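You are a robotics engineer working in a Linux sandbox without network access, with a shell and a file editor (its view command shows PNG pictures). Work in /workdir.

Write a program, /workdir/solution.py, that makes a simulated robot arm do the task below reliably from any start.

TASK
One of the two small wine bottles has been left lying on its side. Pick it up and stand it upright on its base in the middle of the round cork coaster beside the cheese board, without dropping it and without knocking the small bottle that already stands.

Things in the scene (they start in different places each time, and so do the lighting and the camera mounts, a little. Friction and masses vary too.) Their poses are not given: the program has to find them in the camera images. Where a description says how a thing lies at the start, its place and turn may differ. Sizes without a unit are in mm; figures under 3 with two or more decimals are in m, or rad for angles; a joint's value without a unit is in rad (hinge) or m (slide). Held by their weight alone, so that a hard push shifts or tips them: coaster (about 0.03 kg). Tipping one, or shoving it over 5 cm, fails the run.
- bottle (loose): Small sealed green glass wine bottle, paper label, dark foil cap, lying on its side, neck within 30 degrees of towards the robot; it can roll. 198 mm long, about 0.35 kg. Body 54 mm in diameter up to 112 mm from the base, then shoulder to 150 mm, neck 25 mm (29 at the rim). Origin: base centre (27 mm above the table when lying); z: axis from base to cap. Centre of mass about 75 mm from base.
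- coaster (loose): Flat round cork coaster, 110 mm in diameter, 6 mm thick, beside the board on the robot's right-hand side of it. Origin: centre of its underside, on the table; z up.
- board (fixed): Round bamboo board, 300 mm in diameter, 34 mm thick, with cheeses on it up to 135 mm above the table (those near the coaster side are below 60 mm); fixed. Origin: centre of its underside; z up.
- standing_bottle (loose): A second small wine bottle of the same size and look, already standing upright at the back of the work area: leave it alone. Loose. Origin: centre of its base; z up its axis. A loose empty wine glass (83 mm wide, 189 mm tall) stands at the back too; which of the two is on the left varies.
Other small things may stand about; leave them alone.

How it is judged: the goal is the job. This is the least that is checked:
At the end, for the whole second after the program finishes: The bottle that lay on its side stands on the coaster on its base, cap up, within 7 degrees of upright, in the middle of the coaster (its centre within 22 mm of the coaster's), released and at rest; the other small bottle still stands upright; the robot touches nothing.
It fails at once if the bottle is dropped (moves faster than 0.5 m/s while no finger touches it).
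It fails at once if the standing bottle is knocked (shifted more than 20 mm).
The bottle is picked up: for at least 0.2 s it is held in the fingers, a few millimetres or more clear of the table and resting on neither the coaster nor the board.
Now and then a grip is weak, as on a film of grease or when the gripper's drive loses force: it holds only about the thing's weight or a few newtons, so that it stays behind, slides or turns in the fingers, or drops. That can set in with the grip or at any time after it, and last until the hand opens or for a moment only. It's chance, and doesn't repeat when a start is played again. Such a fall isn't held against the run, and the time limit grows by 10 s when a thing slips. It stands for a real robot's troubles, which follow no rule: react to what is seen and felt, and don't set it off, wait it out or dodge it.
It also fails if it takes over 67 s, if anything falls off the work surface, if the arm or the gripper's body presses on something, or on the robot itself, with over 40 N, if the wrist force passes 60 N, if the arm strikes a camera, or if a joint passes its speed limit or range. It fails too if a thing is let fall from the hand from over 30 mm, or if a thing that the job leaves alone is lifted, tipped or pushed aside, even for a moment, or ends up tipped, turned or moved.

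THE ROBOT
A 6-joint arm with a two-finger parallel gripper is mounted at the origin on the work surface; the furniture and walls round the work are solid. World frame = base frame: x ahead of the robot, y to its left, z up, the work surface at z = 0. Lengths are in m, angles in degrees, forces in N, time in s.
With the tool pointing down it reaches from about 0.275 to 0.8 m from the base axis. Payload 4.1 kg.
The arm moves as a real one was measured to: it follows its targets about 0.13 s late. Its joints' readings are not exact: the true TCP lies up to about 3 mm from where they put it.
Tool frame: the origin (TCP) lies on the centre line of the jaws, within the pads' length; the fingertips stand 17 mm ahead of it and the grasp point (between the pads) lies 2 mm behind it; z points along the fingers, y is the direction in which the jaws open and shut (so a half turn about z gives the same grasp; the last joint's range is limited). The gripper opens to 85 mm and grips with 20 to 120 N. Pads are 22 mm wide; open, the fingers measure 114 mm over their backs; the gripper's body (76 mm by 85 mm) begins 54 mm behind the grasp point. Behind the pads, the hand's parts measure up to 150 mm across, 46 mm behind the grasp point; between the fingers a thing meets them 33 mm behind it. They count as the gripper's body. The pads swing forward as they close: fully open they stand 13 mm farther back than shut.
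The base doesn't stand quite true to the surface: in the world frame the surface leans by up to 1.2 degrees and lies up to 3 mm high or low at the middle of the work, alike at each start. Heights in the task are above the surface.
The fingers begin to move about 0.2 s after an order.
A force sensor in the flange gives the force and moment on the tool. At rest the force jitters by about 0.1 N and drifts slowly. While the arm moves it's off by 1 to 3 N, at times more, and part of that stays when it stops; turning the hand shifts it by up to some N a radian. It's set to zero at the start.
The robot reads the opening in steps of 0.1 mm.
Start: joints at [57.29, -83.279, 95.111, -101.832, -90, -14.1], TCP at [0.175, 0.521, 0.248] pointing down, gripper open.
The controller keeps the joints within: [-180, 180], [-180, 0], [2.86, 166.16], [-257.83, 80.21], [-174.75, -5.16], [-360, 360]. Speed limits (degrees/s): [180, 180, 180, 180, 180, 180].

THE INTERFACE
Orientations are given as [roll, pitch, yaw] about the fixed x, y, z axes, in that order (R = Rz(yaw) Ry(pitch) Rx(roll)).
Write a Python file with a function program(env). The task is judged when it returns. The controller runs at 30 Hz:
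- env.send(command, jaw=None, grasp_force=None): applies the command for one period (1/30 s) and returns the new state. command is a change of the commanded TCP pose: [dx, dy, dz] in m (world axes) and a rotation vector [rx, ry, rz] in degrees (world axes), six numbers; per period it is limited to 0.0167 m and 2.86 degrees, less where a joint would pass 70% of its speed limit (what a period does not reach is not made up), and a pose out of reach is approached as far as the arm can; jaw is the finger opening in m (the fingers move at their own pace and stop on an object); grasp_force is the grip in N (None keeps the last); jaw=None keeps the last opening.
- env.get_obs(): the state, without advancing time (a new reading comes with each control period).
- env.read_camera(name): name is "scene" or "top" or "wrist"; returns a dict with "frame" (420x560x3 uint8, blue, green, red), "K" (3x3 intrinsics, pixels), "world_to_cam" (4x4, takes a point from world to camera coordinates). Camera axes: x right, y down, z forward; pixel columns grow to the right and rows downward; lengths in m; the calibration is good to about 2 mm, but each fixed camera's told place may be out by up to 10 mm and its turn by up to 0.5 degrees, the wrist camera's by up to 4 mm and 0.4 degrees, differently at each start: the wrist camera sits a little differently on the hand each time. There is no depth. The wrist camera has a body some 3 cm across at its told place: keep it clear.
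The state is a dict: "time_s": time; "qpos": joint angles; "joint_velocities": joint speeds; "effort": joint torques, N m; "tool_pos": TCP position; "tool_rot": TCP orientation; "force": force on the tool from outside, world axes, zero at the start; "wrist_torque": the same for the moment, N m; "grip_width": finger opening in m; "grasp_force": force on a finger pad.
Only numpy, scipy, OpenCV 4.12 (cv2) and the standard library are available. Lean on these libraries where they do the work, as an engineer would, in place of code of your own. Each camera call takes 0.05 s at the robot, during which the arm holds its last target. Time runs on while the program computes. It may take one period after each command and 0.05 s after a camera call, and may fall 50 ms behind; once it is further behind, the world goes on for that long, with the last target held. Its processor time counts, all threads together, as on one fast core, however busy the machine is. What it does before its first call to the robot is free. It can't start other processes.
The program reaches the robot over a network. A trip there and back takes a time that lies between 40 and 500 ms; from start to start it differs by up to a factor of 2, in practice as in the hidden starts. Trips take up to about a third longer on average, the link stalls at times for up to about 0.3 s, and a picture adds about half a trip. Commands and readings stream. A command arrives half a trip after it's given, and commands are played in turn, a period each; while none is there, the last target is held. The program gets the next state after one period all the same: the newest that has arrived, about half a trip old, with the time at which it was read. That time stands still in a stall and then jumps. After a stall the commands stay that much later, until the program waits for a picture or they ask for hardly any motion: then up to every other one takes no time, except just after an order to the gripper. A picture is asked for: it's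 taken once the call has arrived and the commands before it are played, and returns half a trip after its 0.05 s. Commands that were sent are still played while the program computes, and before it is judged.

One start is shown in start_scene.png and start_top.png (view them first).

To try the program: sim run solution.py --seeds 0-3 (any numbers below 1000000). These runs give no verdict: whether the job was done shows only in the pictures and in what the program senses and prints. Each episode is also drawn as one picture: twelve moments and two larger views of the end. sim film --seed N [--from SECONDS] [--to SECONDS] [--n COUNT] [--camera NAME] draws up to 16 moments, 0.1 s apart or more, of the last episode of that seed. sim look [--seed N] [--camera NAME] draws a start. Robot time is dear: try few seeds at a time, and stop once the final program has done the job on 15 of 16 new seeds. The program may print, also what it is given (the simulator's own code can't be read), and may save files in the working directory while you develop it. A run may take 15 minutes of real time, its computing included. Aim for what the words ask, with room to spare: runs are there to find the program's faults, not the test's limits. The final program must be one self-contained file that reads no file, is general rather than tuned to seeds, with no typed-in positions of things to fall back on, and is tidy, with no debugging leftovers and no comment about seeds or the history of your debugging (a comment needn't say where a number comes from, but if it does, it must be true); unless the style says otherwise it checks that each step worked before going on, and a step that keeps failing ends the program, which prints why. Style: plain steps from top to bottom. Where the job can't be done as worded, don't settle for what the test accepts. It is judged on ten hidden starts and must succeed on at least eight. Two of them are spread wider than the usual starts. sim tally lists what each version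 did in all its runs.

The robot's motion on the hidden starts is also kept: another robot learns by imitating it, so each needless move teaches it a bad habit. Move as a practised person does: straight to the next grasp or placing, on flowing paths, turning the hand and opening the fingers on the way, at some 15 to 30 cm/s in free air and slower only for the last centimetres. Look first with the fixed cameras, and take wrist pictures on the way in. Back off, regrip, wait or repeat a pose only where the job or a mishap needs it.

View /workdir/start_scene.png

View /workdir/start_top.png

```bash
cd /workdir; ls -la; sim --help; sim run --help; sim look --help; sim film --help; nproc; python -V
```

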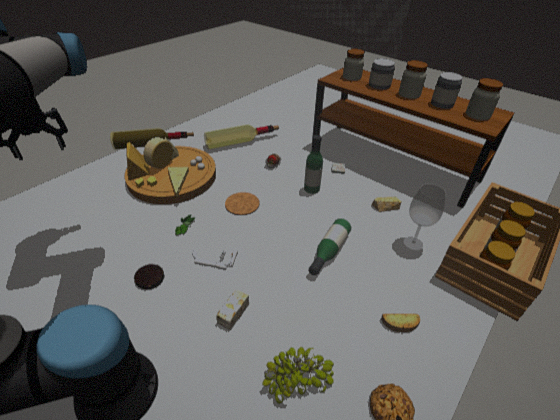

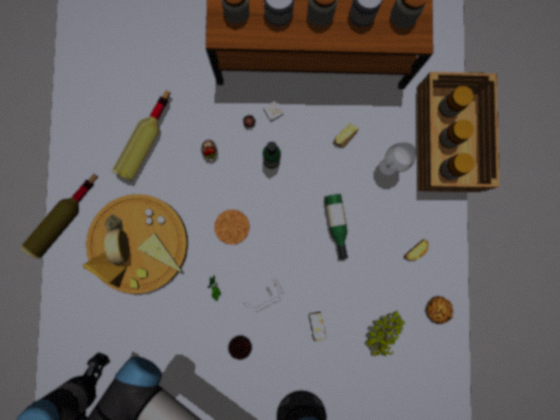

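```text
total 756
drwxr-xr-x  3 agent agent   4096 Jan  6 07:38 .
drwxr-xr-x 23 root  root    4096 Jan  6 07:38 ..
drwxr-xr-x  2 agent agent   4096 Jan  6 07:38 pics
-rw-r--r--  1 agent agent 418092 Jan  1  1970 start_scene.png
-rw-r--r--  1 agent agent 337796 Jan  1  1970 start_top.png
usage: sim [-h] {run,look,film,tally} ...

positional arguments:
  {run,look,film,tally}

options:
  -h, --help            show this help message and exit
usage: sim run [-h] [--seeds SEEDS] [--film] program

positional arguments:
  program

options:
  -h, --help     show this help message and exit
  --seeds SEEDS
  --film
usage: sim look [-h] [--seed SEED] [--camera CAMERA]

options:
  -h, --help       show this help message and exit
  --seed SEED
  --camera CAMERA
usage: sim film [-h] [--seed SEED] [--from START] [--to STOP] [--n N]
                [--camera CAMERA]

options:
  -h, --help       show this help message and exit
  --seed SEED
  --from START
  --to STOP
  --n N
  --camera CAMERA
4
Python 3.13.15
```

```bash
cd /workdir; for s in 0 1 2 3; do sim look --seed $s --camera top; done; sim look --seed 0 --camera wrist; sim look --seed 0; ls pics; python -c "import matplotlib; print(1)"; python -c "import scipy,numpy;print(scipy.__version__,numpy.__version__)"
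```

```text
picture: /workdir/pics/look_1.png
picture: /workdir/pics/look_2.png
picture: /workdir/pics/look_3.png
picture: /workdir/pics/look_4.png
picture: /workdir/pics/look_5.png
picture: /workdir/pics/look_6.png
look_1.png
look_2.png
look_3.png
look_4.png
look_5.png
look_6.png
1.16.1 2.3.5
Traceback (most recent call last):
  File "<string>", line 1, in <module>
    import matplotlib; print(1)
    ^^^^^^^^^^^^^^^^^
ModuleNotFoundError: No module named 'matplotlib'
```

```bash
cd /workdir; mkdir -p d; cat > grab.py <<'E'
import numpy as np, pickle, glob
def program(env):
    o=env.get_obs()
    d={'obs':o}
    for c in ('top','scene','wrist'):
        d[c]=env.read_camera(c)
    d['top2']=env.read_camera('top')
    n=len(glob.glob('/workdir/d/s*.pkl'))
    pickle.dump(d,open('/workdir/d/s%02d.pkl'%n,'wb'))
    print(n,env.get_obs()['time_s'])
    if n==0:
        np.set_printoptions(precision=4,suppress=True)
        print(o)
        for c in ('top','scene','wrist'): print(c,d[c]['K'],d[c]['world_to_cam'],np.linalg.inv(d[c]['world_to_cam']))
E
sim run grab.py --seeds 0-0; ls d; sim tally
```

View /workdir/pics/look_5.png

View /workdir/pics/look_6.png

```text
seed 0: ran (2.17 s)
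  peaks (forces smoothed over 0.04 s; joint_speed as a share of its limit): {'wrist_N': 0.02, 'joint_speed': 0.0}
  printed:
    0 0.8083
    {'time_s': 0.0, 'qpos': array([  57.29  ,  -83.2794,   95.1115, -101.8316,  -90.0002,  -14.1009]), 'joint_velocities': array([ 0.0883, -0.0602, -0.239 ,  0.0222, -0.1932,  0.0124]), 'effort': array([  0.4002, -27.8928, -22.6971,  -2.5228,   0.0266,   0.0014]), 'tool_pos': array([0.1755, 0.5212, 0.2483]), 'tool_rot': array([179.9999,   0.0005,  71.391 ]), 'force': array([0., 0., 0.]), 'wrist_torque': array([-0.    , -0.0006,  0.0004]), 'grasp_force': 0.0, 'grip_width': 0.085396}
    top [[441.3595   0.     280.7958]
     [  0.     441.3595 215.9575]
     [  0.       0.       1.    ]] [[-0.0002 -0.9999  0.0123  0.1056]
     [-0.9959 -0.0009 -0.0903  0.6182]
     [ 0.0903 -0.0122 -0.9958  1.3122]
     [ 0.      0.      0.      1.    ]] [[-0.0002 -0.9959  0.0903  0.4972]
     [-0.9999 -0.0009 -0.0122  0.1222]
     [ 0.0123 -0.0903 -0.9958  1.3612]
     [ 0.      0.      0.      1.    ]]
    scene [[360.0805   0.     279.4698]
     [  0.     360.0805 206.9695]
     [  0.       0.       1.    ]] [[ 0.6095 -0.7927 -0.0134 -0.2988]
     [-0.5113 -0.3801 -0.7708  0.3673]
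     [ 0.6059  0.4767 -0.6369  0.6749]
     [ 0.      0.      0.      1.    ]] [[ 0.6095 -0.5113  0.6059 -0.039 ]
     [-0.7927 -0.3801  0.4767 -0.4189]
     [-0.0134 -0.7708 -0.6369  0.709 ]
     [ 0.      0.      0.      1.    ]]
    wrist [[358.7063   0.     280.0149]
     [  0.     358.7063 209.1361]
     [  0.       0.       1.    ]] [[ 0.9471 -0.3208 -0.001   0.0228]
     [-0.3058 -0.9038  0.2993  0.4859]
     [-0.0969 -0.2832 -0.9542  0.5449]
     [ 0.      0.      0.      1.    ]] [[ 0.9471 -0.3058 -0.0969  0.1799]
     [-0.3208 -0.9038 -0.2832  0.6008]
     [-0.001   0.2993 -0.9542  0.3745]
     [ 0.      0.      0.      1.    ]]
1 run
s00.pkl
version 1, grab.py: 1 runs, on seeds 0; peak wrist force 0 N, highest fall 0 mm, largest shift of a thing to be left alone 0 mm
The program as it stands hasn't run.
```

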